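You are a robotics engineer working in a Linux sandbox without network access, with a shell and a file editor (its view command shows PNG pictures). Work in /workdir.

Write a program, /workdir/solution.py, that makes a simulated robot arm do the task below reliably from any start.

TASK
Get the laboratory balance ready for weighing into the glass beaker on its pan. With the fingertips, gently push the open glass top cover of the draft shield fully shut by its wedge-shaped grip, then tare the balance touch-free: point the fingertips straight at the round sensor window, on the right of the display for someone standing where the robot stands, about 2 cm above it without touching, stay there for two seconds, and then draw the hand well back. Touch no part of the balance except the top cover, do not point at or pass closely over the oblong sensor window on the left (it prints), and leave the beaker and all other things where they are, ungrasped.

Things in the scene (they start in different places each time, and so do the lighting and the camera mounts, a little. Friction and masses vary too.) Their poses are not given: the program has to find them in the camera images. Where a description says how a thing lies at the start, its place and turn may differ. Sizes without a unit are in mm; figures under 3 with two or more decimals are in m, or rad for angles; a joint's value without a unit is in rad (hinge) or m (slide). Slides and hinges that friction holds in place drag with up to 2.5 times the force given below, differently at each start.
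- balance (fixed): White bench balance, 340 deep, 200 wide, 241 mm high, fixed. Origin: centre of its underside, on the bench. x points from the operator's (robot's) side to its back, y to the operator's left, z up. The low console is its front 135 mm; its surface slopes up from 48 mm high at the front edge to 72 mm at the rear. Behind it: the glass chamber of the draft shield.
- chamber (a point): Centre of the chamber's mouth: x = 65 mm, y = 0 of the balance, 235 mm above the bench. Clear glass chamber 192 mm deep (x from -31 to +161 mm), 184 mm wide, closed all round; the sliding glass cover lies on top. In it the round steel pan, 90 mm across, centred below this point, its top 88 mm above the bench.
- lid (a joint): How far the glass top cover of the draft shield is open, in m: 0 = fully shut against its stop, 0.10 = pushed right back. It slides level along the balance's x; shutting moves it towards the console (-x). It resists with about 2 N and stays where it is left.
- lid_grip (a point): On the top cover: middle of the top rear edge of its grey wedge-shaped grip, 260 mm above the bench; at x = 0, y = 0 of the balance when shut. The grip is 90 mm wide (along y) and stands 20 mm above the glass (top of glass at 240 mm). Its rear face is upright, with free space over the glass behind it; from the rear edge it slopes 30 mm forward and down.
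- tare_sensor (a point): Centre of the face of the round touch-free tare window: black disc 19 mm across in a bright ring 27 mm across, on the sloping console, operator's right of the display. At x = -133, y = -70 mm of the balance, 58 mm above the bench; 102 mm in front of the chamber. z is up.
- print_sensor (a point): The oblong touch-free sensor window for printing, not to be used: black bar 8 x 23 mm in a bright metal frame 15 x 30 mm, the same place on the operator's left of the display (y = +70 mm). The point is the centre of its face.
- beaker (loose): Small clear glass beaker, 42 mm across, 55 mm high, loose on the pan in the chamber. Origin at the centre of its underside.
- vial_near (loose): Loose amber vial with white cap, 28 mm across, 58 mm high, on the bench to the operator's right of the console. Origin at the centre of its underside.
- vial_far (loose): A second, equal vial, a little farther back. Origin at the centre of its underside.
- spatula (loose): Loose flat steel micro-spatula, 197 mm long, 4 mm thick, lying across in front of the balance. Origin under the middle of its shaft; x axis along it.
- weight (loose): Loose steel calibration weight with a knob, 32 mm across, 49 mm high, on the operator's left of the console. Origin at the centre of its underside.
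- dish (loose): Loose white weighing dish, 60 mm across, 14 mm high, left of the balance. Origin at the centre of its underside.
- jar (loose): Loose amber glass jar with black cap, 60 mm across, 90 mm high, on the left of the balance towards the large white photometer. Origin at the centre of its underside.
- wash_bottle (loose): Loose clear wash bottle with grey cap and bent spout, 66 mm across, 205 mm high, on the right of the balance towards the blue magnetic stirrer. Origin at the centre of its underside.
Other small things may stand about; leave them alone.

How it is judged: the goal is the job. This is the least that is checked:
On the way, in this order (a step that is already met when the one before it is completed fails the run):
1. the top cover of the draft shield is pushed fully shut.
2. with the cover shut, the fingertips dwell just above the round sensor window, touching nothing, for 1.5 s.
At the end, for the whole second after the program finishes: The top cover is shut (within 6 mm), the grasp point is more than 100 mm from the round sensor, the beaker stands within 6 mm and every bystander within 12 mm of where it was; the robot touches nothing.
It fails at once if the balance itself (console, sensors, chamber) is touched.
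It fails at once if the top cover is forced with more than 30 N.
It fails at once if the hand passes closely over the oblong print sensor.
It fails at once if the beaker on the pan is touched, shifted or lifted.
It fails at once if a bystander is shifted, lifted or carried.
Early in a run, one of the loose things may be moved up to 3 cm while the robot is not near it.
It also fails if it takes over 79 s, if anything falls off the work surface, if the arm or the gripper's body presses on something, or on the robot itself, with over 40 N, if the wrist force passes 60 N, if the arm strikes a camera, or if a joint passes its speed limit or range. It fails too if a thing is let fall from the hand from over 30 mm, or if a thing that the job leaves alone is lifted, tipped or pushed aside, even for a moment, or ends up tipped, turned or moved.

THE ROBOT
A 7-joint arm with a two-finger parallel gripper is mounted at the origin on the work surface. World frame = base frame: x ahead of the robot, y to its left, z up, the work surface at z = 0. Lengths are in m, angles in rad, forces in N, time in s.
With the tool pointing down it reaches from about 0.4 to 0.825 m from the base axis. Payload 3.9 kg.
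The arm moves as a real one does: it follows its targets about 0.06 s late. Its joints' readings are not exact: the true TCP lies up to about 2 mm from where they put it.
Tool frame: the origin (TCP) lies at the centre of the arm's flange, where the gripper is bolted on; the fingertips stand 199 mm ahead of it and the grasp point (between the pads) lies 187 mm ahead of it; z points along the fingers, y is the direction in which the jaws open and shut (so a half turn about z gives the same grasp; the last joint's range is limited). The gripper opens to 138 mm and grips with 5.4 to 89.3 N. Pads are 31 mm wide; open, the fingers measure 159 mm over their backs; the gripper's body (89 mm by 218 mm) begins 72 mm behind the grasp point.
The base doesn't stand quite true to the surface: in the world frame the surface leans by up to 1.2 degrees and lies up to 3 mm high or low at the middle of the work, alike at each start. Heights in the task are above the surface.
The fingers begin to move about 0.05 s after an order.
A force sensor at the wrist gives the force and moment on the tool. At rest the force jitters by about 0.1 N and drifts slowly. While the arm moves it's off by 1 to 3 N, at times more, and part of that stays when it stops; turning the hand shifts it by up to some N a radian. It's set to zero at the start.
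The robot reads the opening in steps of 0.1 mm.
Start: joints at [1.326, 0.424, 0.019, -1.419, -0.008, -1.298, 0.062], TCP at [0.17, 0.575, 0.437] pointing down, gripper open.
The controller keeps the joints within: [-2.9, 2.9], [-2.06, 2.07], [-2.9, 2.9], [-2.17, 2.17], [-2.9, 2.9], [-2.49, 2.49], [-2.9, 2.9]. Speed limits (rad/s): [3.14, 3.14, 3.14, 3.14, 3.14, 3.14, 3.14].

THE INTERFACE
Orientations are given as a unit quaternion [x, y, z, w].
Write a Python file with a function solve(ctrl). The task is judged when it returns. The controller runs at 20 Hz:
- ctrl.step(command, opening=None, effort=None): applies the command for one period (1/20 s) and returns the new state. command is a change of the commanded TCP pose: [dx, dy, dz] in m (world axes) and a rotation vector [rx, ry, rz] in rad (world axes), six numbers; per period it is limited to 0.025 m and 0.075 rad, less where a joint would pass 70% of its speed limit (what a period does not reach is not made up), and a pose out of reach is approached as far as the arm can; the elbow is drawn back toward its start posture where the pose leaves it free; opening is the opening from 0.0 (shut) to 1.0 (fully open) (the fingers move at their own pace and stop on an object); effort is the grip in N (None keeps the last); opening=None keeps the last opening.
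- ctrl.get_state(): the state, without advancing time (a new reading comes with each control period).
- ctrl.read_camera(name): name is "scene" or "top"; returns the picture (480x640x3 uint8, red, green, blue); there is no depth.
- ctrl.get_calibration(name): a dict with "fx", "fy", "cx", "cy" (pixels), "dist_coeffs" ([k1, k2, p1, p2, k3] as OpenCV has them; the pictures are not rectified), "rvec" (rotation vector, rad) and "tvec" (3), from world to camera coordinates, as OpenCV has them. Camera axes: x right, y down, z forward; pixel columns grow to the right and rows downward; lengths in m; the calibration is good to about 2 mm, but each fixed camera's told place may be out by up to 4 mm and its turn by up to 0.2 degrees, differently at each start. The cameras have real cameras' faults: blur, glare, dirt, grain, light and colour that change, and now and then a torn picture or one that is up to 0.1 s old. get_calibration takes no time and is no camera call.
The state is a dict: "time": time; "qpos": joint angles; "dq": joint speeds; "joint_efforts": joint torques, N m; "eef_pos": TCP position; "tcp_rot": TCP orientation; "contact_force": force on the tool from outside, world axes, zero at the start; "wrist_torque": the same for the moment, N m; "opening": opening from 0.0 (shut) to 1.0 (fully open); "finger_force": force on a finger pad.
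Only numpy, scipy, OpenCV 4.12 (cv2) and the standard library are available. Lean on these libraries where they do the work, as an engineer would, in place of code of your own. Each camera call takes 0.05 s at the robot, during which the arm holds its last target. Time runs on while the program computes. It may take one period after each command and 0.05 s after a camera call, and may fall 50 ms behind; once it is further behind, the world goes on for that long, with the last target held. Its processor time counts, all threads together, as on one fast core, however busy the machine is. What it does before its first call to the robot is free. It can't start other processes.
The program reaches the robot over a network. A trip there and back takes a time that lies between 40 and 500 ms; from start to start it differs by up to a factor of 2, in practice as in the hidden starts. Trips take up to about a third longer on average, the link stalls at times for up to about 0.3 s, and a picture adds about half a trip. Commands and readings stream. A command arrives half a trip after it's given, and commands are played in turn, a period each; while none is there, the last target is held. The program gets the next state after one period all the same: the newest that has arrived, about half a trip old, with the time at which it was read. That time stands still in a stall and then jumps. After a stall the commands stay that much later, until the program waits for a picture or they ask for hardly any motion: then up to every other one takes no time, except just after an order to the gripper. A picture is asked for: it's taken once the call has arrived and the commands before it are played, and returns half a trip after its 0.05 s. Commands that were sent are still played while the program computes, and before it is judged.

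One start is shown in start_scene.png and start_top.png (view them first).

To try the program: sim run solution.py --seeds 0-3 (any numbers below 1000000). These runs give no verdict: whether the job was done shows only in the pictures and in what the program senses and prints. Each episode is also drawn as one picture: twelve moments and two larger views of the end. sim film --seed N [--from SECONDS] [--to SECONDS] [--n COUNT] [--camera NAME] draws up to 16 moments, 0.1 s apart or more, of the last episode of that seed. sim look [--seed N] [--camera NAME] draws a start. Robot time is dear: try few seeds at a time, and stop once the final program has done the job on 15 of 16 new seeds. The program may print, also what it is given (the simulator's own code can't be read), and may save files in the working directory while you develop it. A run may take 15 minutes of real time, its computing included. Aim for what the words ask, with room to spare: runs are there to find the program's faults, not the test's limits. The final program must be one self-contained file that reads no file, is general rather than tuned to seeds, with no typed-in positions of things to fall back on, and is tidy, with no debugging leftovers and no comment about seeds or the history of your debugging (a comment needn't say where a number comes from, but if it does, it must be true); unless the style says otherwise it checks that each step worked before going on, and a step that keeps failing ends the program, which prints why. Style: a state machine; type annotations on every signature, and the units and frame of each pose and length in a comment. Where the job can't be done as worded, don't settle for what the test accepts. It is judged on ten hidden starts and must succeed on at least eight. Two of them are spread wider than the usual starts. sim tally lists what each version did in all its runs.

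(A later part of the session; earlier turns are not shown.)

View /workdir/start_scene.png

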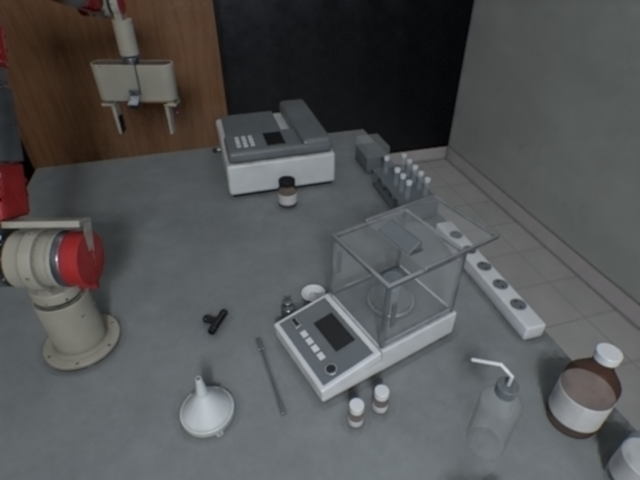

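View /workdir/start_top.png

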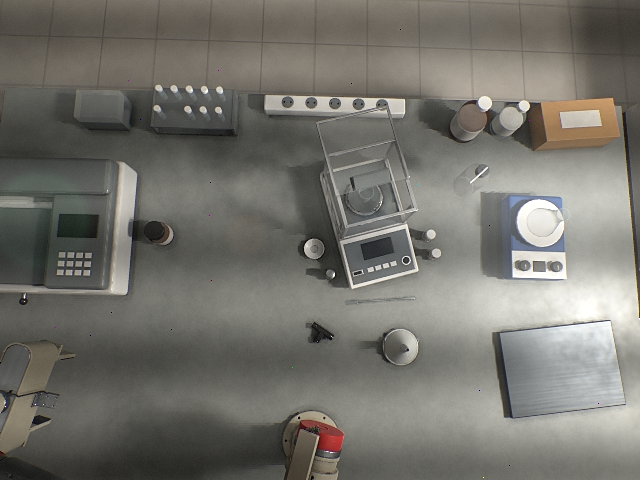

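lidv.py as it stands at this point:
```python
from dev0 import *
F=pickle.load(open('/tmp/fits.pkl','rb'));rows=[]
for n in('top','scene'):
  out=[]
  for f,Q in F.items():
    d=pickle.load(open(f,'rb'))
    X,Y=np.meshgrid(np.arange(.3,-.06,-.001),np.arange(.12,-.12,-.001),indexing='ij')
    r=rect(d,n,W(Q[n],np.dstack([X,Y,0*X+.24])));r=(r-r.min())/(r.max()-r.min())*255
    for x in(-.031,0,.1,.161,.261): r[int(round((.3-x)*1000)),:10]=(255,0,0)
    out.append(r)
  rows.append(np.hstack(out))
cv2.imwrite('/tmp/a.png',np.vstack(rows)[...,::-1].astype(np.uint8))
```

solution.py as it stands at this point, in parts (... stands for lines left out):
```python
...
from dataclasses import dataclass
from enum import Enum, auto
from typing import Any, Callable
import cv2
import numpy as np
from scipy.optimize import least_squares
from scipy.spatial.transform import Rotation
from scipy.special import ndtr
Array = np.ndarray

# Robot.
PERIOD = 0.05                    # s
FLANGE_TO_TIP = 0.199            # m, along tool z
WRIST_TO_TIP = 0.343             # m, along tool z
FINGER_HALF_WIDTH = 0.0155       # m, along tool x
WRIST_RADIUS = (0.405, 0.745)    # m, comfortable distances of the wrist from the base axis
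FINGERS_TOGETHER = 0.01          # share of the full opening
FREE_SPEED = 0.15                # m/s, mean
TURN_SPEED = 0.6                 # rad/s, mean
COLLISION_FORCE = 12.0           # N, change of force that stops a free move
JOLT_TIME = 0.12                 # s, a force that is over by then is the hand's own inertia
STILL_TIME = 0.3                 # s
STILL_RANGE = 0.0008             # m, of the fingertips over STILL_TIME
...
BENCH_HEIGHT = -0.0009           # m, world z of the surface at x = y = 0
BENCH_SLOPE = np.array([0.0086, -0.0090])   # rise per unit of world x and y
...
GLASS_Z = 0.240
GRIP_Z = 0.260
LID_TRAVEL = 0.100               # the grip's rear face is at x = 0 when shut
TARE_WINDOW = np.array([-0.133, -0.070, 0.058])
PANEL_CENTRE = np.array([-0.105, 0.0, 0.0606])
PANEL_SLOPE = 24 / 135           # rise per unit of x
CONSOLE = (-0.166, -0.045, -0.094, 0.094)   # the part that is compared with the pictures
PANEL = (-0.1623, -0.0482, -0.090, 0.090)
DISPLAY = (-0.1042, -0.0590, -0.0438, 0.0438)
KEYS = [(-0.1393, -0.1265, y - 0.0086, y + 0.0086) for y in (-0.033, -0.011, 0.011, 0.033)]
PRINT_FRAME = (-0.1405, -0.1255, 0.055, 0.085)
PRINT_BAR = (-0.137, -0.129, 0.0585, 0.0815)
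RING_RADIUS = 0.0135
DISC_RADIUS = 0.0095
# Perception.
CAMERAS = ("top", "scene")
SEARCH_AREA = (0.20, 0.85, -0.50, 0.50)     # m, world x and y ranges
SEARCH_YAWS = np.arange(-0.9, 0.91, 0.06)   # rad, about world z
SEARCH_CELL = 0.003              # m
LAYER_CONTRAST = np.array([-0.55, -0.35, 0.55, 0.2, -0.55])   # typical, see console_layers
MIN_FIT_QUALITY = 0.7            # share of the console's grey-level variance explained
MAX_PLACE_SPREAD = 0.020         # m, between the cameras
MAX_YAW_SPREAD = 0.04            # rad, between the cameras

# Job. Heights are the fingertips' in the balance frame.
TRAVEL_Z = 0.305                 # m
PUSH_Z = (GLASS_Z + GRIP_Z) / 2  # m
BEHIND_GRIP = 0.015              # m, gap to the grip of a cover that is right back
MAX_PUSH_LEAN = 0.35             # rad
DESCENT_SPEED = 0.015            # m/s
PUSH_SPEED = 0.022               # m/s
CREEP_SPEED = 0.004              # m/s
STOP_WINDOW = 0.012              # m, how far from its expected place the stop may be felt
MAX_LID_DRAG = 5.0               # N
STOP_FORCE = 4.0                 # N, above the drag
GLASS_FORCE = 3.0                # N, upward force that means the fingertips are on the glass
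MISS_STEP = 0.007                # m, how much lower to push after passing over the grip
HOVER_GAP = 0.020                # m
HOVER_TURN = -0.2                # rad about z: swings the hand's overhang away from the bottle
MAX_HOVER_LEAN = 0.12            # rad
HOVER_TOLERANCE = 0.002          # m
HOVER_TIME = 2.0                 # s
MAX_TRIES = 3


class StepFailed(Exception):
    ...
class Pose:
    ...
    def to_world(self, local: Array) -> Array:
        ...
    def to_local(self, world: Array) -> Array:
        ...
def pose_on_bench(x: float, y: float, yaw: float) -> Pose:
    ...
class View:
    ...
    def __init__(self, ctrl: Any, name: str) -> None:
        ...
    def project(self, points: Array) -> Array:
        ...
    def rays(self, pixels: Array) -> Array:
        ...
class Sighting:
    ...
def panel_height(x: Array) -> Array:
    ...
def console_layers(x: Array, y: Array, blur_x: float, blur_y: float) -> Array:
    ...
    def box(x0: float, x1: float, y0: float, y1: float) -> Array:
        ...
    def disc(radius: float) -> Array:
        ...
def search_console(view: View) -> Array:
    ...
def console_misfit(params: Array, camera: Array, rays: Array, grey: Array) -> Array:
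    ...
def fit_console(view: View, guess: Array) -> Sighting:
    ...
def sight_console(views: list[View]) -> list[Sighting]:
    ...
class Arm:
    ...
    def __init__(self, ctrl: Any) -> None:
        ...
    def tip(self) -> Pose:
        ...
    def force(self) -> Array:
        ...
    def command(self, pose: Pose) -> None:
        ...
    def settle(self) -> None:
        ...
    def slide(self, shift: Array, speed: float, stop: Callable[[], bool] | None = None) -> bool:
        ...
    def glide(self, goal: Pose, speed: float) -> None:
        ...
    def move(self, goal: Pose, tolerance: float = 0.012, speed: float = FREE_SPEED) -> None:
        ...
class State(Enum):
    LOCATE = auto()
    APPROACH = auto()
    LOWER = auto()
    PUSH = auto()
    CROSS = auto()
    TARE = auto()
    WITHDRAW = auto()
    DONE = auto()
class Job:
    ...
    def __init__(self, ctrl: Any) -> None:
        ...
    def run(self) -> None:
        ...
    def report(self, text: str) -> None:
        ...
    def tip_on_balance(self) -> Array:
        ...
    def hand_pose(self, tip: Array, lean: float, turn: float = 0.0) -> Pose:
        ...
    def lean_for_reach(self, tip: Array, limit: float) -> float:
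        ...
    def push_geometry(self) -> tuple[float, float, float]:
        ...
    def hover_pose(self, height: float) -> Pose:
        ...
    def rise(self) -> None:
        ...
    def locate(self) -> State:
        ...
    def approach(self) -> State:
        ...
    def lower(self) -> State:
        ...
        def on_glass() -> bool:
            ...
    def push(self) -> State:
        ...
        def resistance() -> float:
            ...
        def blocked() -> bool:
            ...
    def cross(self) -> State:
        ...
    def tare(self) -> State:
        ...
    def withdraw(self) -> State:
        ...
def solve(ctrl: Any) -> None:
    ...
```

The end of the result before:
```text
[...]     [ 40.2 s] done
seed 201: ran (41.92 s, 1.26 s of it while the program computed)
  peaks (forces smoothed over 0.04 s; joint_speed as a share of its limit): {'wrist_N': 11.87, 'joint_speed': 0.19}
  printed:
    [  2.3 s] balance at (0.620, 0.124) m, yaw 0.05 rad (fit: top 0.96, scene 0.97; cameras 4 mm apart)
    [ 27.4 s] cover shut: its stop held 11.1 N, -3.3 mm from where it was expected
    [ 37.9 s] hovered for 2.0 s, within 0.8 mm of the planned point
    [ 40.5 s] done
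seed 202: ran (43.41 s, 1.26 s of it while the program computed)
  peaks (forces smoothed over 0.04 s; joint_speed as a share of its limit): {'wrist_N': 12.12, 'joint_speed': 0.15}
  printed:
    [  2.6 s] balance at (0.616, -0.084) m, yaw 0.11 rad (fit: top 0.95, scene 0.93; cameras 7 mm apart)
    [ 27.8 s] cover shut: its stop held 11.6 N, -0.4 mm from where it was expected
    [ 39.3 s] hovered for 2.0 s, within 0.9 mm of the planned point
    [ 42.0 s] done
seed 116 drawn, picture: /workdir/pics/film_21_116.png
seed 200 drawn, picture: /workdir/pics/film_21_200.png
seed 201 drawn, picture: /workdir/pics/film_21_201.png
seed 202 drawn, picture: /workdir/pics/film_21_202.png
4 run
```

```bash
cd /workdir; sed -i 's/MAX_PLACE_SPREAD = 0.020 /MAX_PLACE_SPREAD = 0.025 /' solution.py
cat > st.tpl <<'E'
import sys; sys.path.insert(0,'/workdir')
import numpy as np,cv2,solution as S
def solve(ctrl):
    if LEAN: S.WRIST_RADIUS=(.56,.58)
    j=S.Job(ctrl);j.push_z=PZ;I=[]
    def wrap(name):
        f=getattr(j,name)
        def g():
            r=f();im=ctrl.read_camera('scene');v=S.View(ctrl,'scene');u,w=v.project(j.balance.to_world(np.array([[-.02,0,.2]])))[0].astype(int)
            I.append(cv2.resize(im[max(w-130,0):max(w-130,0)+250,u-110:u+110,::-1],None,fx=3,fy=3,interpolation=cv2.INTER_CUBIC));print(name,j.tip_on_balance().round(4),j.arm.state['qpos'].round(2));return r
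        setattr(j,name,g)
    wrap('lower');wrap('push');wrap('tare');j.run()
    cv2.imwrite(f'data/st{LEAN}.png',np.hstack(I[-3:]))
E
(echo "LEAN=1;PZ=.236"; cat st.tpl) > stA.py; (echo "LEAN=0;PZ=.263"; cat st.tpl) > stB.py
sim run stA.py --seeds 2; sim run stB.py --seeds 0; python3 -c "
import cv2,numpy as np;cv2.imwrite('/tmp/a.png',np.vstack([cv2.imread('data/st1.png'),cv2.imread('data/st0.png')]))"
```

View /tmp/a.png

```text
seed 2: ran (52.61 s, 1.22 s of it while the program computed)
  peaks (forces smoothed over 0.04 s; joint_speed as a share of its limit): {'wrist_N': 13.13, 'joint_speed': 0.18}
  printed:
    [  2.4 s] balance at (0.558, -0.121) m, yaw -0.25 rad (fit: top 0.96, scene 0.98; cameras 4 mm apart)
    [ 20.5 s] LOWER failed: the glass is higher than expected
    lower [ 0.1345 -0.      0.2541] [-0.13  0.4  -0.02 -1.46 -0.04 -0.92  0.11]
    [ 36.1 s] cover shut: its stop held 13.0 N, -1.8 mm from where it was expected
    push [ 2.980e-02 -2.000e-04  2.541e-01] [-0.06  0.21 -0.08 -1.73 -0.04 -0.85  0.13]
    [ 47.7 s] hovered for 2.0 s, within 0.8 mm of the planned point
    tare [-0.1312 -0.0698  0.0776] [-0.22  0.38 -0.08 -1.94  0.02 -0.93  0.14]
    [ 51.2 s] done
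seed 2 drawn, picture: /workdir/pics/film_22_2.png
1 run
seed 0: ran (66.33 s, 1.12 s of it while the program computed)
  peaks (forces smoothed over 0.04 s; joint_speed as a share of its limit): {'wrist_N': 11.18, 'joint_speed': 0.17}
  printed:
    [  2.4 s] balance at (0.557, -0.138) m, yaw -0.29 rad (fit: top 0.96, scene 0.96; cameras 3 mm apart)
    lower [ 1.295e-01 -1.000e-04  2.632e-01] [-0.22  0.61  0.04 -1.03 -0.03 -1.48  0.11]
    [ 31.7 s] PUSH failed: the cover's stop was not felt (0.4 N)
    lower [0.1303 0.0005 0.2557] [-0.24  0.61  0.08 -1.05 -0.05 -1.47  0.12]
    [ 49.4 s] cover shut: its stop held 10.7 N, -1.2 mm from where it was expected
    push [0.0251 0.     0.2558] [-0.19  0.4   0.02 -1.4  -0.01 -1.33  0.11]
    [ 61.2 s] hovered for 2.0 s, within 0.6 mm of the planned point
    tare [-0.1334 -0.07    0.0778] [-0.23  0.32 -0.1  -2.04  0.04 -0.77  0.15]
    [ 64.9 s] done
seed 0 drawn, picture: /workdir/pics/film_23_0.png
1 run
```

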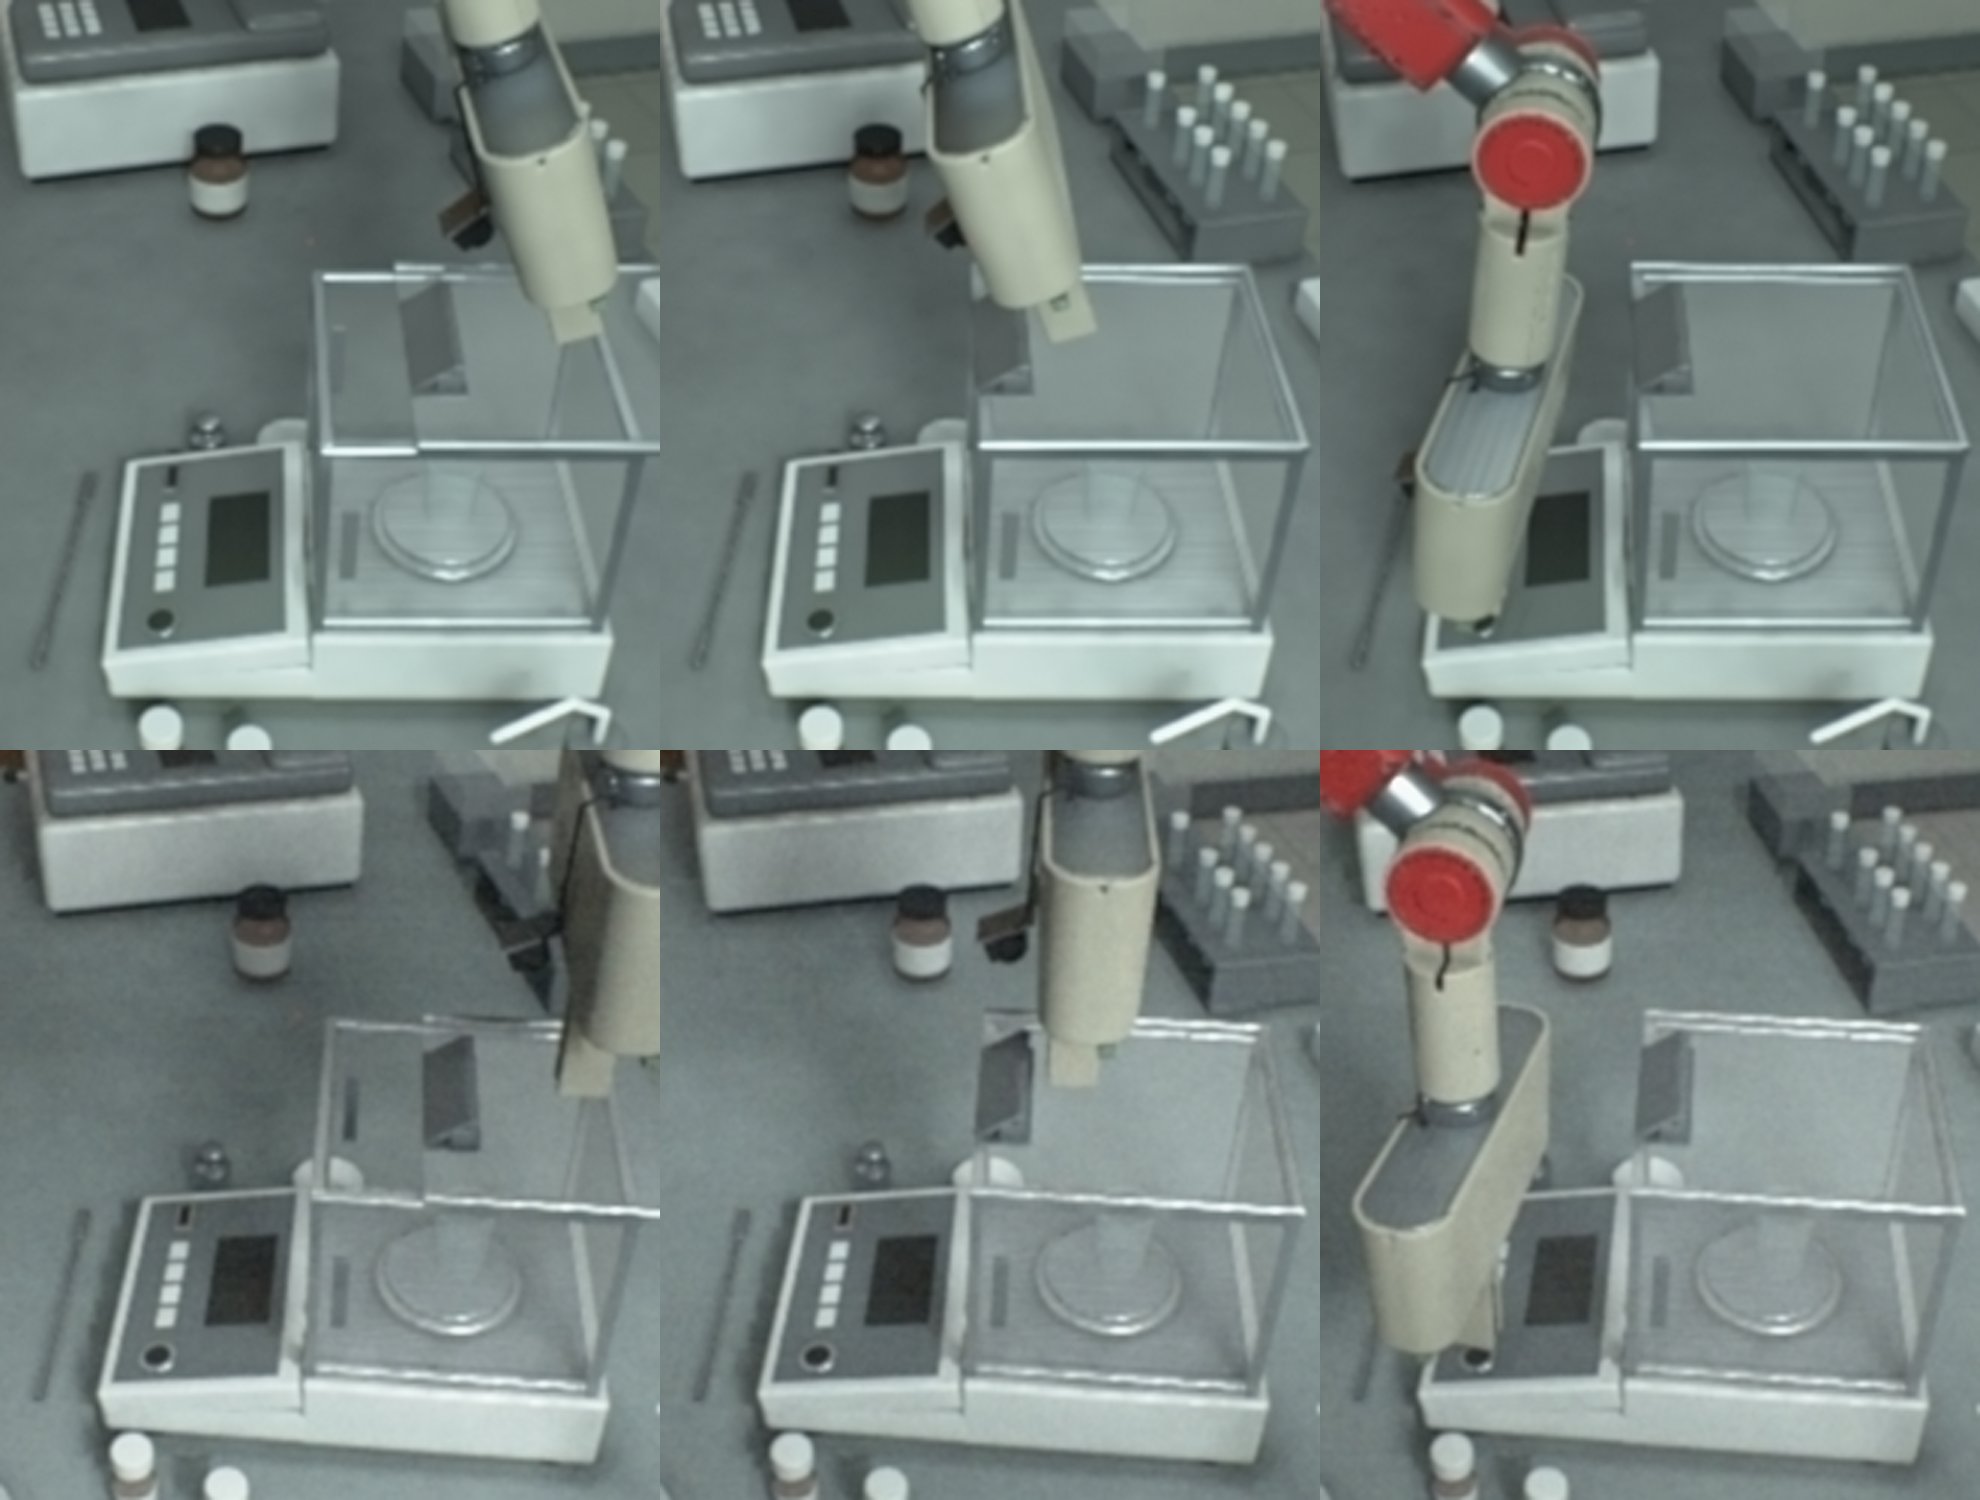

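```bash
cd /workdir; sed -i 's/WRIST_RADIUS = (0.405, 0.745)/WRIST_RADIUS = (0.420, 0.745)/; s/MAX_HOVER_LEAN = 0.12 /MAX_HOVER_LEAN = 0.14 /; s/away from the bottle/away from the wash bottle/' solution.py; sed -n '1,125p;205,320p' solution.py; awk 'length>105' solution.py; sim run solution.py --seeds 1000-1007
```

```text
"""Shut the balance's draft-shield cover, then tare the balance touch-free.

The console is located in both cameras. The closed fingers go down behind the farthest place
the cover's grip can be and push until the stop is felt, then hover over the round window.

Units are m, rad, N and s throughout. Frames:
  world    the robot's base: x ahead, y left, z up.
  balance  centre of its underside: x to its back, y to the operator's left, z up.
  tool     the flange: z along the fingers, y along the jaws' travel.
"""
from dataclasses import dataclass
from enum import Enum, auto
from typing import Any, Callable

import cv2
import numpy as np
from scipy.optimize import least_squares
from scipy.spatial.transform import Rotation
from scipy.special import ndtr

Array = np.ndarray

# Robot.
PERIOD = 0.05                    # s
FLANGE_TO_TIP = 0.199            # m, along tool z
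WRIST_TO_TIP = 0.343             # m, along tool z
FINGER_HALF_WIDTH = 0.0155       # m, along tool x
WRIST_RADIUS = (0.420, 0.745)    # m, comfortable distances of the wrist from the base axis
FINGERS_TOGETHER = 0.01          # share of the full opening
FREE_SPEED = 0.15                # m/s, mean
TURN_SPEED = 0.6                 # rad/s, mean
COLLISION_FORCE = 12.0           # N, change of force that stops a free move
JOLT_TIME = 0.12                 # s, a force that is over by then is the hand's own inertia
STILL_TIME = 0.3                 # s
STILL_RANGE = 0.0008             # m, of the fingertips over STILL_TIME

# The bench's lean against the base, the same at every start; measured by touching the bench.
BENCH_HEIGHT = -0.0009           # m, world z of the surface at x = y = 0
BENCH_SLOPE = np.array([0.0086, -0.0090])   # rise per unit of world x and y

# Balance: m, balance frame. Rectangles are (x from, x to, y from, y to).
GLASS_Z = 0.240
GRIP_Z = 0.260
LID_TRAVEL = 0.100               # the grip's rear face is at x = 0 when shut
TARE_WINDOW = np.array([-0.133, -0.070, 0.058])
PANEL_CENTRE = np.array([-0.105, 0.0, 0.0606])
PANEL_SLOPE = 24 / 135           # rise per unit of x
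CONSOLE = (-0.166, -0.045, -0.094, 0.094)   # the part that is compared with the pictures
PANEL = (-0.1623, -0.0482, -0.090, 0.090)
DISPLAY = (-0.1042, -0.0590, -0.0438, 0.0438)
KEYS = [(-0.1393, -0.1265, y - 0.0086, y + 0.0086) for y in (-0.033, -0.011, 0.011, 0.033)]
PRINT_FRAME = (-0.1405, -0.1255, 0.055, 0.085)
PRINT_BAR = (-0.137, -0.129, 0.0585, 0.0815)
RING_RADIUS = 0.0135
DISC_RADIUS = 0.0095

# Perception.
CAMERAS = ("top", "scene")
SEARCH_AREA = (0.20, 0.85, -0.50, 0.50)     # m, world x and y ranges
SEARCH_YAWS = np.arange(-0.9, 0.91, 0.06)   # rad, about world z
SEARCH_CELL = 0.003              # m
LAYER_CONTRAST = np.array([-0.55, -0.35, 0.55, 0.2, -0.55])   # typical, see console_layers
MIN_FIT_QUALITY = 0.7            # share of the console's grey-level variance explained
MAX_PLACE_SPREAD = 0.025         # m, between the cameras
MAX_YAW_SPREAD = 0.04            # rad, between the cameras

# Job. Heights are the fingertips' in the balance frame.
TRAVEL_Z = 0.305                 # m
PUSH_Z = (GLASS_Z + GRIP_Z) / 2  # m
BEHIND_GRIP = 0.015              # m, gap to the grip of a cover that is right back
MAX_PUSH_LEAN = 0.35             # rad
DESCENT_SPEED = 0.015            # m/s
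PUSH_SPEED = 0.022               # m/s
CREEP_SPEED = 0.004              # m/s
STOP_WINDOW = 0.012              # m, how far from its expected place the stop may be felt
MAX_LID_DRAG = 5.0               # N
STOP_FORCE = 4.0                 # N, above the drag
GLASS_FORCE = 3.0                # N, upward force that means the fingertips are on the glass
MISS_STEP = 0.007                # m, how much lower to push after passing over the grip
HOVER_GAP = 0.020                # m
HOVER_TURN = -0.2                # rad about z: swings the hand's overhang away from the wash bottle
MAX_HOVER_LEAN = 0.14            # rad
HOVER_TOLERANCE = 0.002          # m
HOVER_TIME = 2.0                 # s
MAX_TRIES = 3


class StepFailed(Exception):
    """A step did not do what it should; the message says why."""


@dataclass(frozen=True)
class Pose:
    """A position (m) and an orientation, both in the world frame."""

    position: Array
    rotation: Rotation

    def to_world(self, local: Array) -> Array:
        """Points (m) in this pose's own frame -> world frame."""
        return self.position + self.rotation.apply(local)

    def to_local(self, world: Array) -> Array:
        """Points (m) in the world frame -> this pose's own frame."""
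        return self.rotation.inv().apply(world - self.position)


def pose_on_bench(x: float, y: float, yaw: float) -> Pose:
    """The pose of a thing standing on the bench at x, y (m, world), turned by yaw (rad)."""
    lean = Rotation.from_rotvec([BENCH_SLOPE[1], -BENCH_SLOPE[0], 0.0])
    return Pose(np.array([x, y, BENCH_HEIGHT + BENCH_SLOPE @ [x, y]]),
                lean * Rotation.from_euler("z", yaw))


# ---------------------------------------------------------------- perception

class View:
    """A grey picture from one fixed camera, with that camera's geometry."""

    def __init__(self, ctrl: Any, name: str) -> None:
        cal = ctrl.get_calibration(name)
        self.matrix = np.array([[cal["fx"], 0, cal["cx"]], [0, cal["fy"], cal["cy"]], [0, 0, 1]])
        self.distortion, self.rvec, self.tvec = (
            np.array(cal[key], float) for key in ("dist_coeffs", "rvec", "tvec"))
        self.to_world = Rotation.from_rotvec(self.rvec).inv()


def fit_console(view: View, guess: Array) -> Sighting:
    """Refine a guess at the balance's x, y (m) and yaw (rad) in the world against one picture."""
    x = np.array(CONSOLE)[[0, 0, 1, 1]]
    corners = np.c_[x, np.array(CONSOLE)[[2, 3, 3, 2]], panel_height(x)]   # m, balance frame
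    params, quality = np.r_[guess, 0.002, 0.002], 0.0
    for _ in range(2):
        outline = view.project(pose_on_bench(*params[:3]).to_world(corners))
        mask = np.zeros(view.grey.shape, np.uint8)
        cv2.fillConvexPoly(mask, np.round(outline * 16).astype(np.int32), 1, shift=4)
        rows, columns = np.nonzero(mask)
        grey = view.grey[rows, columns]
        if len(grey) < 200 or grey.std() < 1:
            quality = 0.0
            break
        fit = least_squares(
            console_misfit, params, x_scale=[1e-3, 1e-3, 1e-2, 1e-3, 1e-3], loss="soft_l1",
            f_scale=0.3, ftol=1e-4, max_nfev=30,
            args=(view.centre, view.rays(np.c_[columns, rows]), grey / grey.std()))
        params, quality = fit.x, 1 - float(np.mean(fit.fun ** 2))
    return Sighting(params[:3], quality)


def sight_console(views: list[View]) -> list[Sighting]:
    """Each camera's best fit, started from its own search result and from the other's."""
    guesses = [search_console(view) for view in views]
    sightings = []
    for view in views:
        fits = [fit_console(view, guess) for guess in guesses]
        sightings.append(fits[np.argmax([fit.quality for fit in fits])])
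    return sightings


# -------------------------------------------------------------------- motion

class Arm:
    """Moves the hand. Its poses are the fingertips' position with the tool's orientation."""

    def __init__(self, ctrl: Any) -> None:
        self.ctrl = ctrl
        self.state = ctrl.get_state()
        self.target = self.tip   # the pose to which the commands sent so far lead

    @property
    def tip(self) -> Pose:
        """The latest measured pose."""
        rotation = Rotation.from_quat(self.state["tcp_rot"])
        return Pose(self.state["eef_pos"] + rotation.apply([0, 0, FLANGE_TO_TIP]), rotation)

    @property
    def force(self) -> Array:
        """The latest force on the tool (N, world axes)."""
        return np.array(self.state["contact_force"])

    def command(self, pose: Pose) -> None:
        """Spend one period going to a pose close to the present target."""
        flange = np.array([0, 0, -FLANGE_TO_TIP])   # m, from the fingertips, tool axes
        shift = pose.to_world(flange) - self.target.to_world(flange)
        turn = (pose.rotation * self.target.rotation.inv()).as_rotvec()
        self.state = self.ctrl.step(np.r_[shift, turn], opening=FINGERS_TOGETHER)
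        self.target = pose

    def settle(self) -> None:
        """Wait until the arm is at rest and the state shows it."""
        self.ctrl.read_camera(CAMERAS[0])   # returns only once all commands have been played
        self.state = self.ctrl.get_state()
        since, place = self.state["time"], self.tip.position
        for _ in range(40):
            self.command(self.target)
            if np.linalg.norm(self.tip.position - place) > STILL_RANGE:
                since, place = self.state["time"], self.tip.position
            elif self.state["time"] - since > STILL_TIME:
                return

    def slide(self, shift: Array, speed: float, stop: Callable[[], bool] | None = None) -> bool:
        """Move by shift (m, world) at a steady speed (m/s); True if stop() cut it short."""
        start = self.target
        steps = int(np.linalg.norm(shift) / (speed * PERIOD)) + 1
        for share in np.linspace(0, 1, steps + 1)[1:]:
            self.command(Pose(start.position + share * shift, start.rotation))
            if stop is not None and stop():
                return True
        return False

    def glide(self, goal: Pose, speed: float) -> None:
        """Move smoothly along a straight line at a mean speed (m/s), and come to rest."""
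        start, rest_force = self.target, self.force
        shift = goal.position - start.position
        turn = (goal.rotation * start.rotation.inv()).as_rotvec()
        pressed_since = np.inf
        duration = 0.6 + max(np.linalg.norm(shift) / speed, np.linalg.norm(turn) / TURN_SPEED)
        for phase in np.linspace(0, 1, int(duration / PERIOD) + 1)[1:]:
            share = phase ** 3 * (10 - 15 * phase + 6 * phase ** 2)   # minimum jerk
            self.command(Pose(start.position + share * shift,
                              Rotation.from_rotvec(share * turn) * start.rotation))
            pressed = np.linalg.norm(self.force - rest_force) > COLLISION_FORCE
            pressed_since = min(pressed_since, self.state["time"]) if pressed else np.inf
            if self.state["time"] - pressed_since > JOLT_TIME:
                self.slide(-shift * min(share, 0.05 / np.linalg.norm(shift)), speed / 2)
                self.settle()
                raise StepFailed("the hand met an unexpected force")
        self.settle()

    def move(self, goal: Pose, tolerance: float = 0.012, speed: float = FREE_SPEED) -> None:
        """Glide through free space until measured within tolerance (m) of the goal."""
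        for _ in range(4):
            self.glide(goal, speed)
            self.target = self.tip
            error = np.linalg.norm(self.tip.position - goal.position)
            if error < tolerance:
                return
        raise StepFailed(f"the hand stays {error * 1000:.0f} mm from its goal")


# ------------------------------------------------------------- state machine
seed 1000: ran (43.75 s, 1.12 s of it while the program computed)
  peaks (forces smoothed over 0.04 s; joint_speed as a share of its limit): {'wrist_N': 12.75, 'joint_speed': 0.17}
  printed:
    [  2.6 s] balance at (0.630, 0.030) m, yaw -0.18 rad (fit: top 0.95, scene 0.96; cameras 5 mm apart)
    [ 28.4 s] cover shut: its stop held 11.9 N, -1.4 mm from where it was expected
    [ 39.6 s] hovered for 2.0 s, within 0.9 mm of the planned point
    [ 42.3 s] done
seed 1001: ran (44.58 s, 1.16 s of it while the program computed)
  peaks (forces smoothed over 0.04 s; joint_speed as a share of its limit): {'wrist_N': 12.03, 'joint_speed': 0.16}
  printed:
    [  2.7 s] balance at (0.573, -0.087) m, yaw 0.21 rad (fit: top 0.91, scene 0.97; cameras 4 mm apart)
    [ 28.9 s] cover shut: its stop held 11.0 N, -1.2 mm from where it was expected
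    [ 40.2 s] hovered for 2.0 s, within 0.5 mm of the planned point
    [ 43.1 s] done
seed 1002: ran (43.97 s, 1.25 s of it while the program computed)
  peaks (forces smoothed over 0.04 s; joint_speed as a share of its limit): {'wrist_N': 12.2, 'joint_speed': 0.21}
  printed:
    [  2.8 s] balance at (0.618, -0.053) m, yaw -0.07 rad (fit: top 0.95, scene 0.97; cameras 8 mm apart)
    [ 28.4 s] cover shut: its stop held 11.9 N, -0.2 mm from where it was expected
    [ 39.7 s] hovered for 2.0 s, within 0.7 mm of the planned point
    [ 42.5 s] done
seed 1003: ran (43.75 s, 1.23 s of it while the program computed)
  peaks (forces smoothed over 0.04 s; joint_speed as a share of its limit): {'wrist_N': 12.11, 'joint_speed': 0.15}
  printed:
    [  2.5 s] balance at (0.589, -0.139) m, yaw 0.10 rad (fit: top 0.96, scene 0.97; cameras 6 mm apart)
    [ 28.6 s] cover shut: its stop held 11.5 N, -1.6 mm from where it was expected
    [ 39.6 s] hovered for 2.1 s, within 0.5 mm of the planned point
    [ 42.3 s] done
seed 1004: ran (41.74 s, 1.29 s of it while the program computed)
  peaks (forces smoothed over 0.04 s; joint_speed as a share of its limit): {'wrist_N': 11.31, 'joint_speed': 0.16}
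  printed:
    [  2.3 s] balance at (0.616, -0.026) m, yaw -0.07 rad (fit: top 0.96, scene 0.97; cameras 8 mm apart)
    [ 27.1 s] cover shut: its stop held 11.1 N, -1.4 mm from where it was expected
    [ 37.7 s] hovered for 2.0 s, within 0.7 mm of the planned point
    [ 40.4 s] done
seed 1005: ran (42.18 s, 1.16 s of it while the program computed)
  peaks (forces smoothed over 0.04 s; joint_speed as a share of its limit): {'wrist_N': 13.2, 'joint_speed': 0.16}
  printed:
    [  2.5 s] balance at (0.600, 0.027) m, yaw 0.08 rad (fit: top 0.95, scene 0.97; cameras 6 mm apart)
    [ 26.8 s] cover shut: its stop held 12.2 N, +1.5 mm from where it was expected
    [ 37.9 s] hovered for 2.0 s, within 0.7 mm of the planned point
    [ 40.7 s] done
seed 1006: ran (44.43 s, 1.23 s of it while the program computed)
  peaks (forces smoothed over 0.04 s; joint_speed as a share of its limit): {'wrist_N': 11.8, 'joint_speed': 0.15}
  printed:
    [  2.5 s] balance at (0.630, -0.082) m, yaw -0.16 rad (fit: top 0.96, scene 0.96; cameras 3 mm apart)
    [ 29.2 s] cover shut: its stop held 11.6 N, -0.9 mm from where it was expected
    [ 40.3 s] hovered for 2.0 s, within 0.8 mm of the planned point
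    [ 43.0 s] done
seed 1007: ran (42.95 s, 1.18 s of it while the program computed)
  peaks (forces smoothed over 0.04 s; joint_speed as a share of its limit): {'wrist_N': 13.19, 'joint_speed': 0.25}
  printed:
    [  2.6 s] balance at (0.604, 0.118) m, yaw -0.18 rad (fit: top 0.96, scene 0.94; cameras 6 mm apart)
    [ 27.9 s] cover shut: its stop held 11.2 N, -0.9 mm from where it was expected
    [ 38.8 s] hovered for 2.0 s, within 1.1 mm of the planned point
    [ 41.5 s] done
seed 1000 drawn, picture: /workdir/pics/film_31_1000.png
seed 1001 drawn, picture: /workdir/pics/film_31_1001.png
seed 1002 drawn, picture: /workdir/pics/film_31_1002.png
seed 1003 drawn, picture: /workdir/pics/film_31_1003.png
seed 1004 drawn, picture: /workdir/pics/film_31_1004.png
seed 1005 drawn, picture: /workdir/pics/film_31_1005.png
seed 1006 drawn, picture: /workdir/pics/film_31_1006.png
seed 1007 drawn, picture: /workdir/pics/film_31_1007.png
8 run
```

```bash
cd /workdir; sim run solution.py --seeds 1008-1015 | grep -v drawn; python3 -c "
import cv2,numpy as np,glob
I=[cv2.imread(sorted(glob.glob(f'pics/film_*_{s}.png'))[-1]) for s in range(1000,1016)]
I=[cv2.resize(i[675+110:675+400,600+190:600+510],None,fx=1.5,fy=1.5,interpolation=cv2.INTER_CUBIC) for i in I]
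cv2.imwrite('/tmp/a.png',np.vstack([np.hstack(I[k:k+4]) for k in range(0,16,4)]))"; sim film --seed 1003 --from 29 --to 42 --n 12; sim tally solution.py
```

View /tmp/a.png

```text
seed 1008: ran (44.63 s, 1.26 s of it while the program computed)
  peaks (forces smoothed over 0.04 s; joint_speed as a share of its limit): {'wrist_N': 10.96, 'joint_speed': 0.15}
  printed:
    [  2.4 s] balance at (0.604, 0.001) m, yaw 0.29 rad (fit: top 0.96, scene 0.98; cameras 4 mm apart)
    [ 29.0 s] cover shut: its stop held 10.4 N, -4.7 mm from where it was expected
    [ 40.6 s] hovered for 2.0 s, within 1.2 mm of the planned point
    [ 43.2 s] done
seed 1009: ran (44.18 s, 1.22 s of it while the program computed)
  peaks (forces smoothed over 0.04 s; joint_speed as a share of its limit): {'wrist_N': 11.25, 'joint_speed': 0.15}
  printed:
    [  2.5 s] balance at (0.633, -0.143) m, yaw -0.13 rad (fit: top 0.95, scene 0.97; cameras 6 mm apart)
    [ 29.0 s] cover shut: its stop held 11.0 N, -2.9 mm from where it was expected
    [ 39.9 s] hovered for 2.1 s, within 0.8 mm of the planned point
    [ 42.7 s] done
seed 1010: ran (41.84 s, 1.27 s of it while the program computed)
  peaks (forces smoothed over 0.04 s; joint_speed as a share of its limit): {'wrist_N': 10.79, 'joint_speed': 0.15}
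  printed:
    [  2.4 s] balance at (0.614, 0.045) m, yaw 0.29 rad (fit: top 0.96, scene 0.98; cameras 2 mm apart)
    [ 26.4 s] cover shut: its stop held 10.5 N, +0.2 mm from where it was expected
    [ 37.7 s] hovered for 2.0 s, within 0.9 mm of the planned point
    [ 40.4 s] done
seed 1011: ran (44.79 s, 1.13 s of it while the program computed)
  peaks (forces smoothed over 0.04 s; joint_speed as a share of its limit): {'wrist_N': 12.95, 'joint_speed': 0.16}
  printed:
    [  2.8 s] balance at (0.613, -0.001) m, yaw -0.25 rad (fit: top 0.95, scene 0.97; cameras 6 mm apart)
    [ 29.4 s] cover shut: its stop held 11.8 N, -2.2 mm from where it was expected
    [ 40.5 s] hovered for 2.0 s, within 1.0 mm of the planned point
    [ 43.3 s] done
seed 1012: ran (43.38 s, 1.33 s of it while the program computed)
  peaks (forces smoothed over 0.04 s; joint_speed as a share of its limit): {'wrist_N': 12.94, 'joint_speed': 0.16}
  printed:
    [  2.7 s] balance at (0.608, 0.010) m, yaw 0.21 rad (fit: top 0.95, scene 0.96; cameras 9 mm apart)
    [ 28.4 s] cover shut: its stop held 11.9 N, -1.6 mm from where it was expected
    [ 39.3 s] hovered for 2.0 s, within 0.9 mm of the planned point
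    [ 42.0 s] done
seed 1013: ran (45.48 s, 1.23 s of it while the program computed)
  peaks (forces smoothed over 0.04 s; joint_speed as a share of its limit): {'wrist_N': 11.6, 'joint_speed': 0.15}
  printed:
    [  2.8 s] balance at (0.628, -0.119) m, yaw -0.03 rad (fit: top 0.97, scene 0.96; cameras 6 mm apart)
    [ 30.0 s] cover shut: its stop held 11.2 N, +2.1 mm from where it was expected
    [ 41.2 s] hovered for 2.1 s, within 0.5 mm of the planned point
    [ 44.0 s] done
seed 1014: ran (41.88 s, 1.22 s of it while the program computed)
  peaks (forces smoothed over 0.04 s; joint_speed as a share of its limit): {'wrist_N': 10.68, 'joint_speed': 0.16}
  printed:
    [  2.4 s] balance at (0.614, 0.010) m, yaw 0.30 rad (fit: top 0.96, scene 0.97; cameras 3 mm apart)
    [ 26.9 s] cover shut: its stop held 10.2 N, +0.4 mm from where it was expected
    [ 37.8 s] hovered for 2.0 s, within 0.3 mm of the planned point
    [ 40.5 s] done
seed 1015: ran (42.77 s, 1.05 s of it while the program computed)
  peaks (forces smoothed over 0.04 s; joint_speed as a share of its limit): {'wrist_N': 12.98, 'joint_speed': 0.17}
  printed:
    [  2.9 s] balance at (0.557, 0.120) m, yaw -0.24 rad (fit: top 0.94, scene 0.95; cameras 13 mm apart)
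    [ 27.3 s] cover shut: its stop held 10.9 N, +2.0 mm from where it was expected
    [ 38.3 s] hovered for 2.0 s, within 1.0 mm of the planned point
    [ 41.1 s] done
8 run
picture: /workdir/pics/part_1_1003.png
version 1, probe.py: 8 runs, on seeds 0-7; peak wrist force 1 N, highest fall 0 mm, largest shift of a thing to be left alone 0 mm
version 2, exp1.py: 1 runs, on seeds 3; peak wrist force 10 N, highest fall 0 mm, largest shift of a thing to be left alone 0 mm
version 3, solution.py: 4 runs, on seeds 1,116,120,123; peak wrist force 12 N, highest fall 0 mm, largest shift of a thing to be left alone 0 mm
version 4, dev.py: 2 runs, on seeds 116,120; peak wrist force 11 N, highest fall 0 mm, largest shift of a thing to be left alone 0 mm
version 5, calA.py: 1 runs, on seeds 5; peak wrist force 9 N, highest fall 0 mm, largest shift of a thing to be left alone 0 mm
version 6, calB.py: 1 runs, on seeds 120; peak wrist force 12 N, highest fall 0 mm, largest shift of a thing to be left alone 0 mm
version 7, solution.py: 4 runs, on seeds 116,200-202; peak wrist force 13 N, highest fall 0 mm, largest shift of a thing to be left alone 0 mm
version 8, stA.py: 1 runs, on seeds 2; peak wrist force 13 N, highest fall 0 mm, largest shift of a thing to be left alone 0 mm
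version 9, stB.py: 1 runs, on seeds 0; peak wrist force 11 N, highest fall 0 mm, largest shift of a thing to be left alone 0 mm
version 10, solution.py as it stands: 16 runs, on seeds 1000-1015; peak wrist force 13 N, highest fall 0 mm, largest shift of a thing to be left alone 0 mm
```

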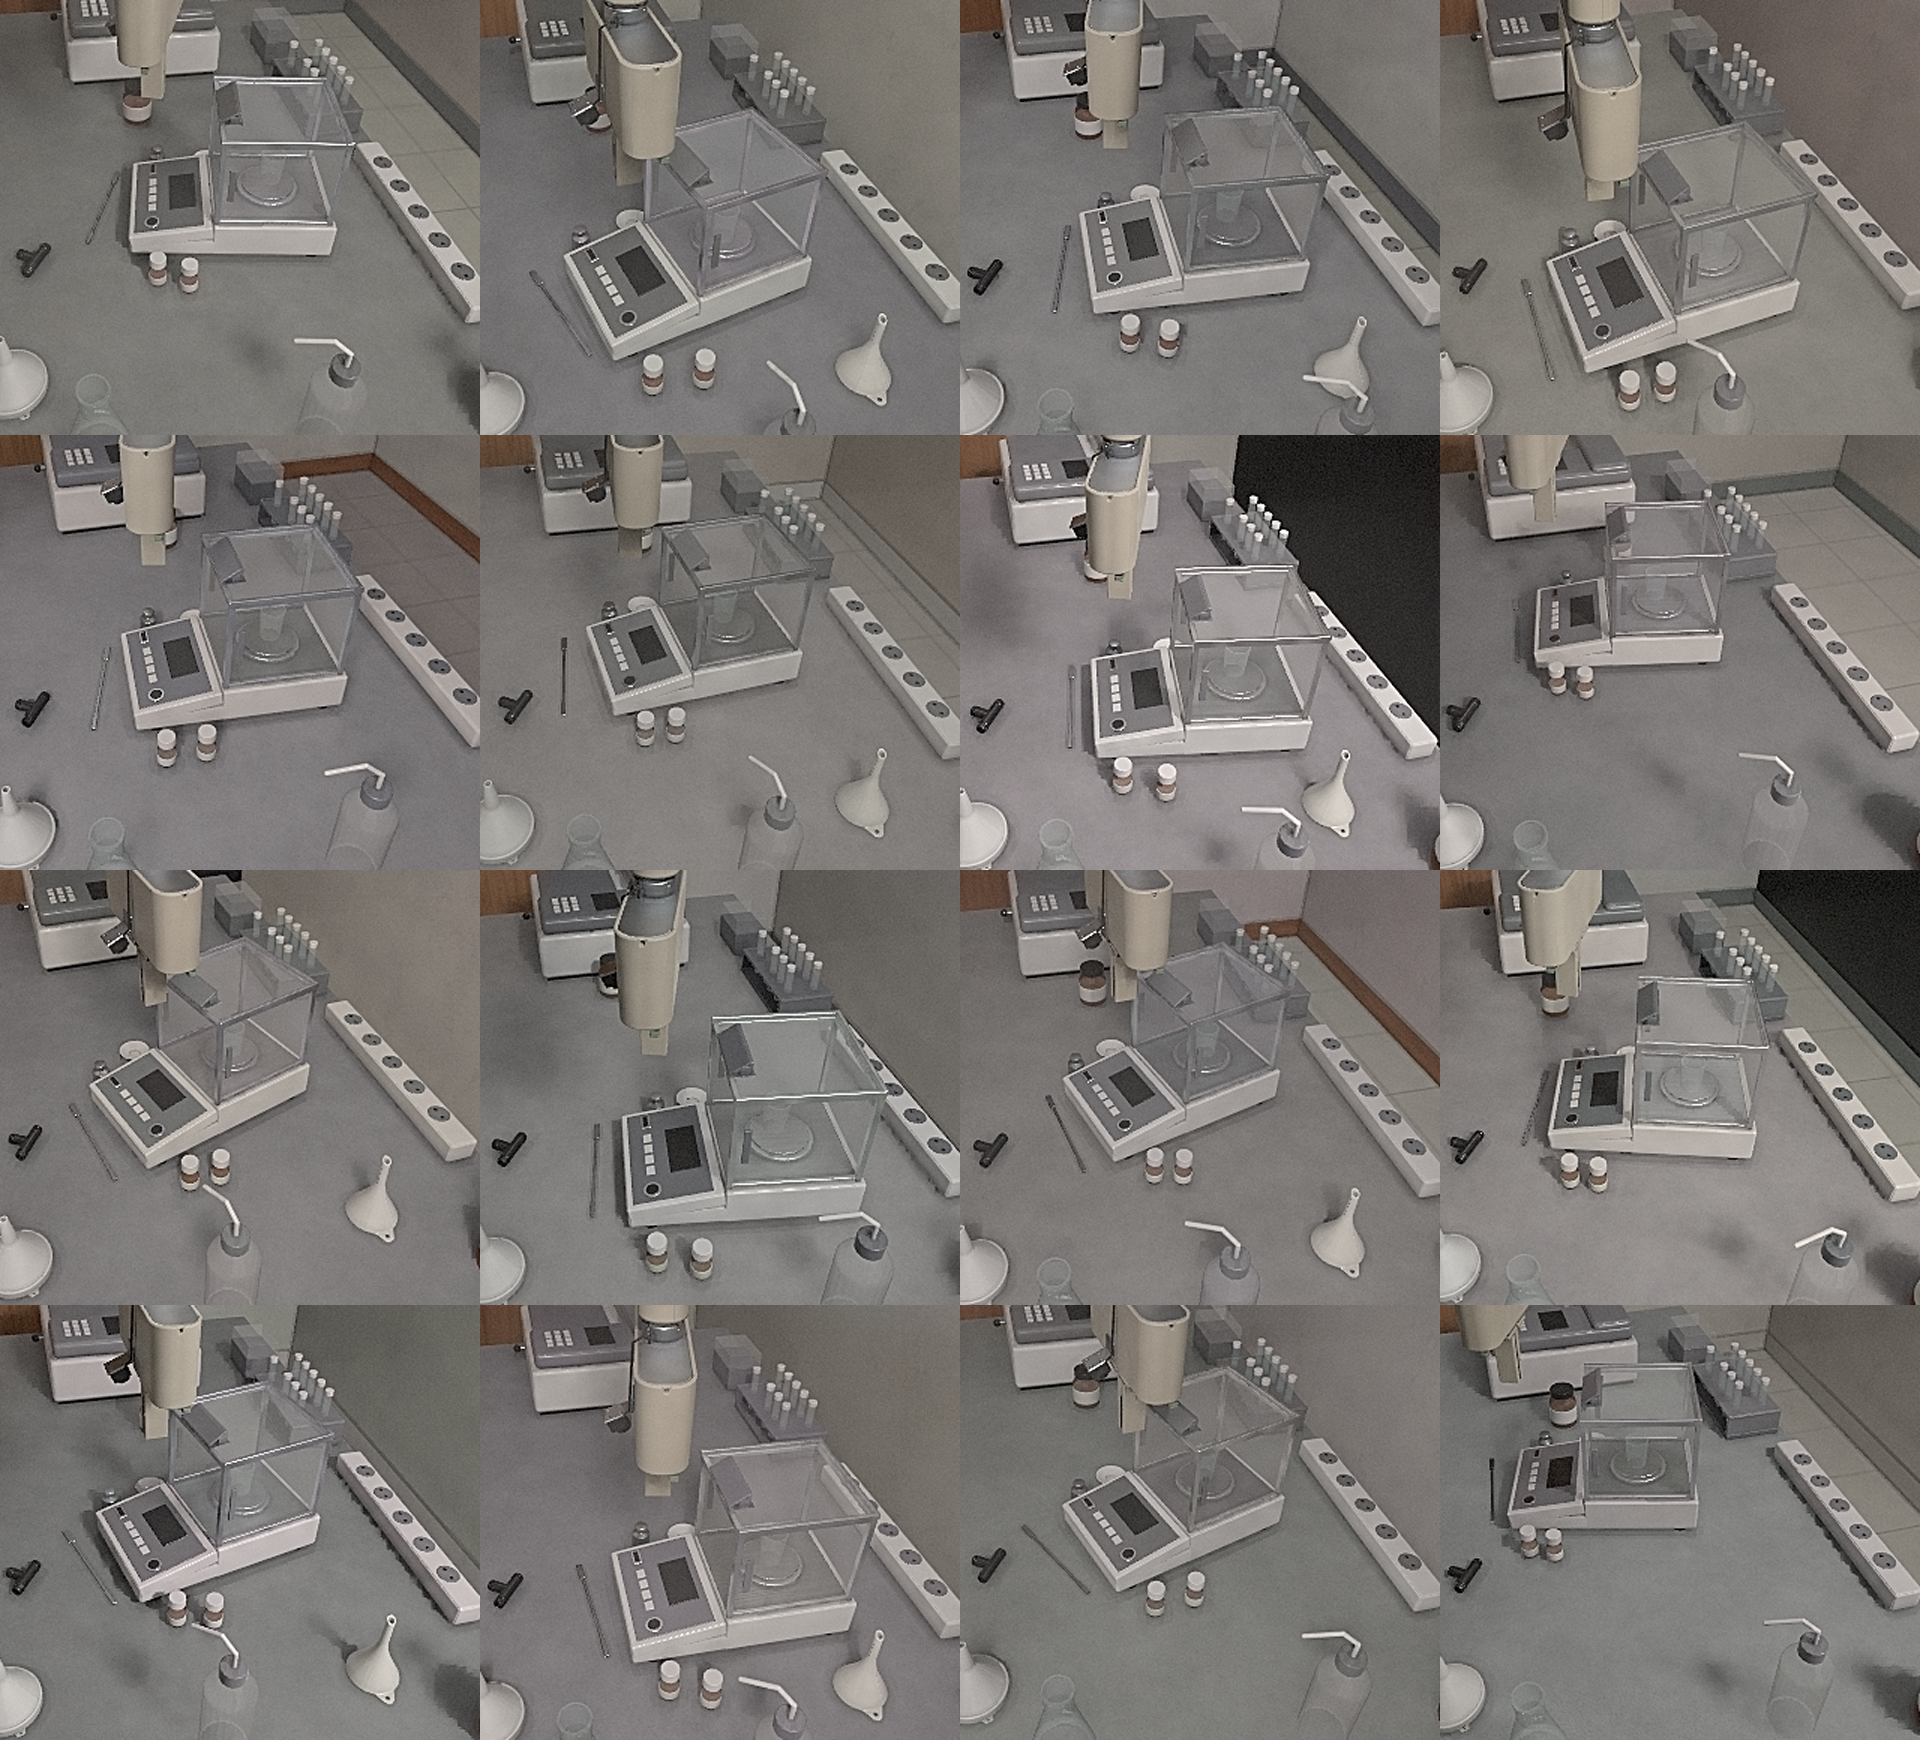

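View /workdir/pics/part_1_1003.png

```bash
cd /workdir; mkdir -p dev; mv probe.py dev0.py vis.py lidv.py exp1.py an?.py off.py dev.py cal* st.tpl st?.py dev/; python3 -c "
import ast
for n in ast.walk(ast.parse(open('solution.py').read())):
    if isinstance(n,ast.Lambda) or isinstance(n,ast.FunctionDef) and (n.returns is None or any(a.annotation is None and a.arg!='self' for a in n.args.args)): print('unannotated',n.lineno)"; ls
```

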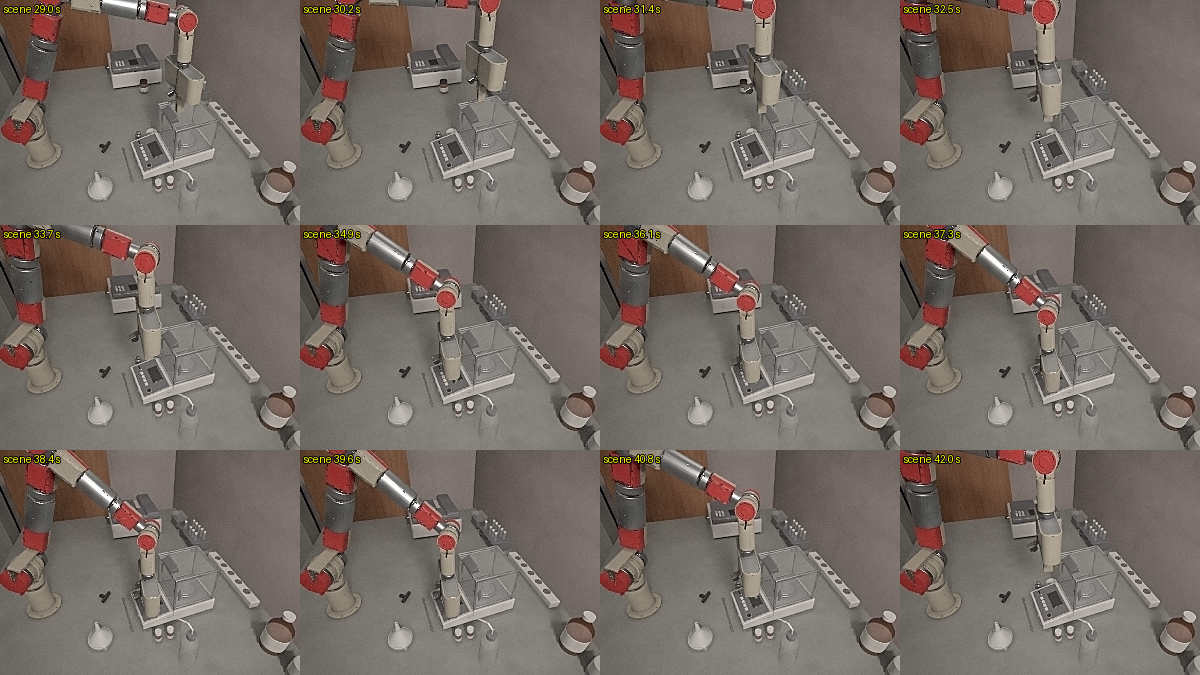

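```text
data
dev
pics
solution.py
start_scene.png
start_top.png
```

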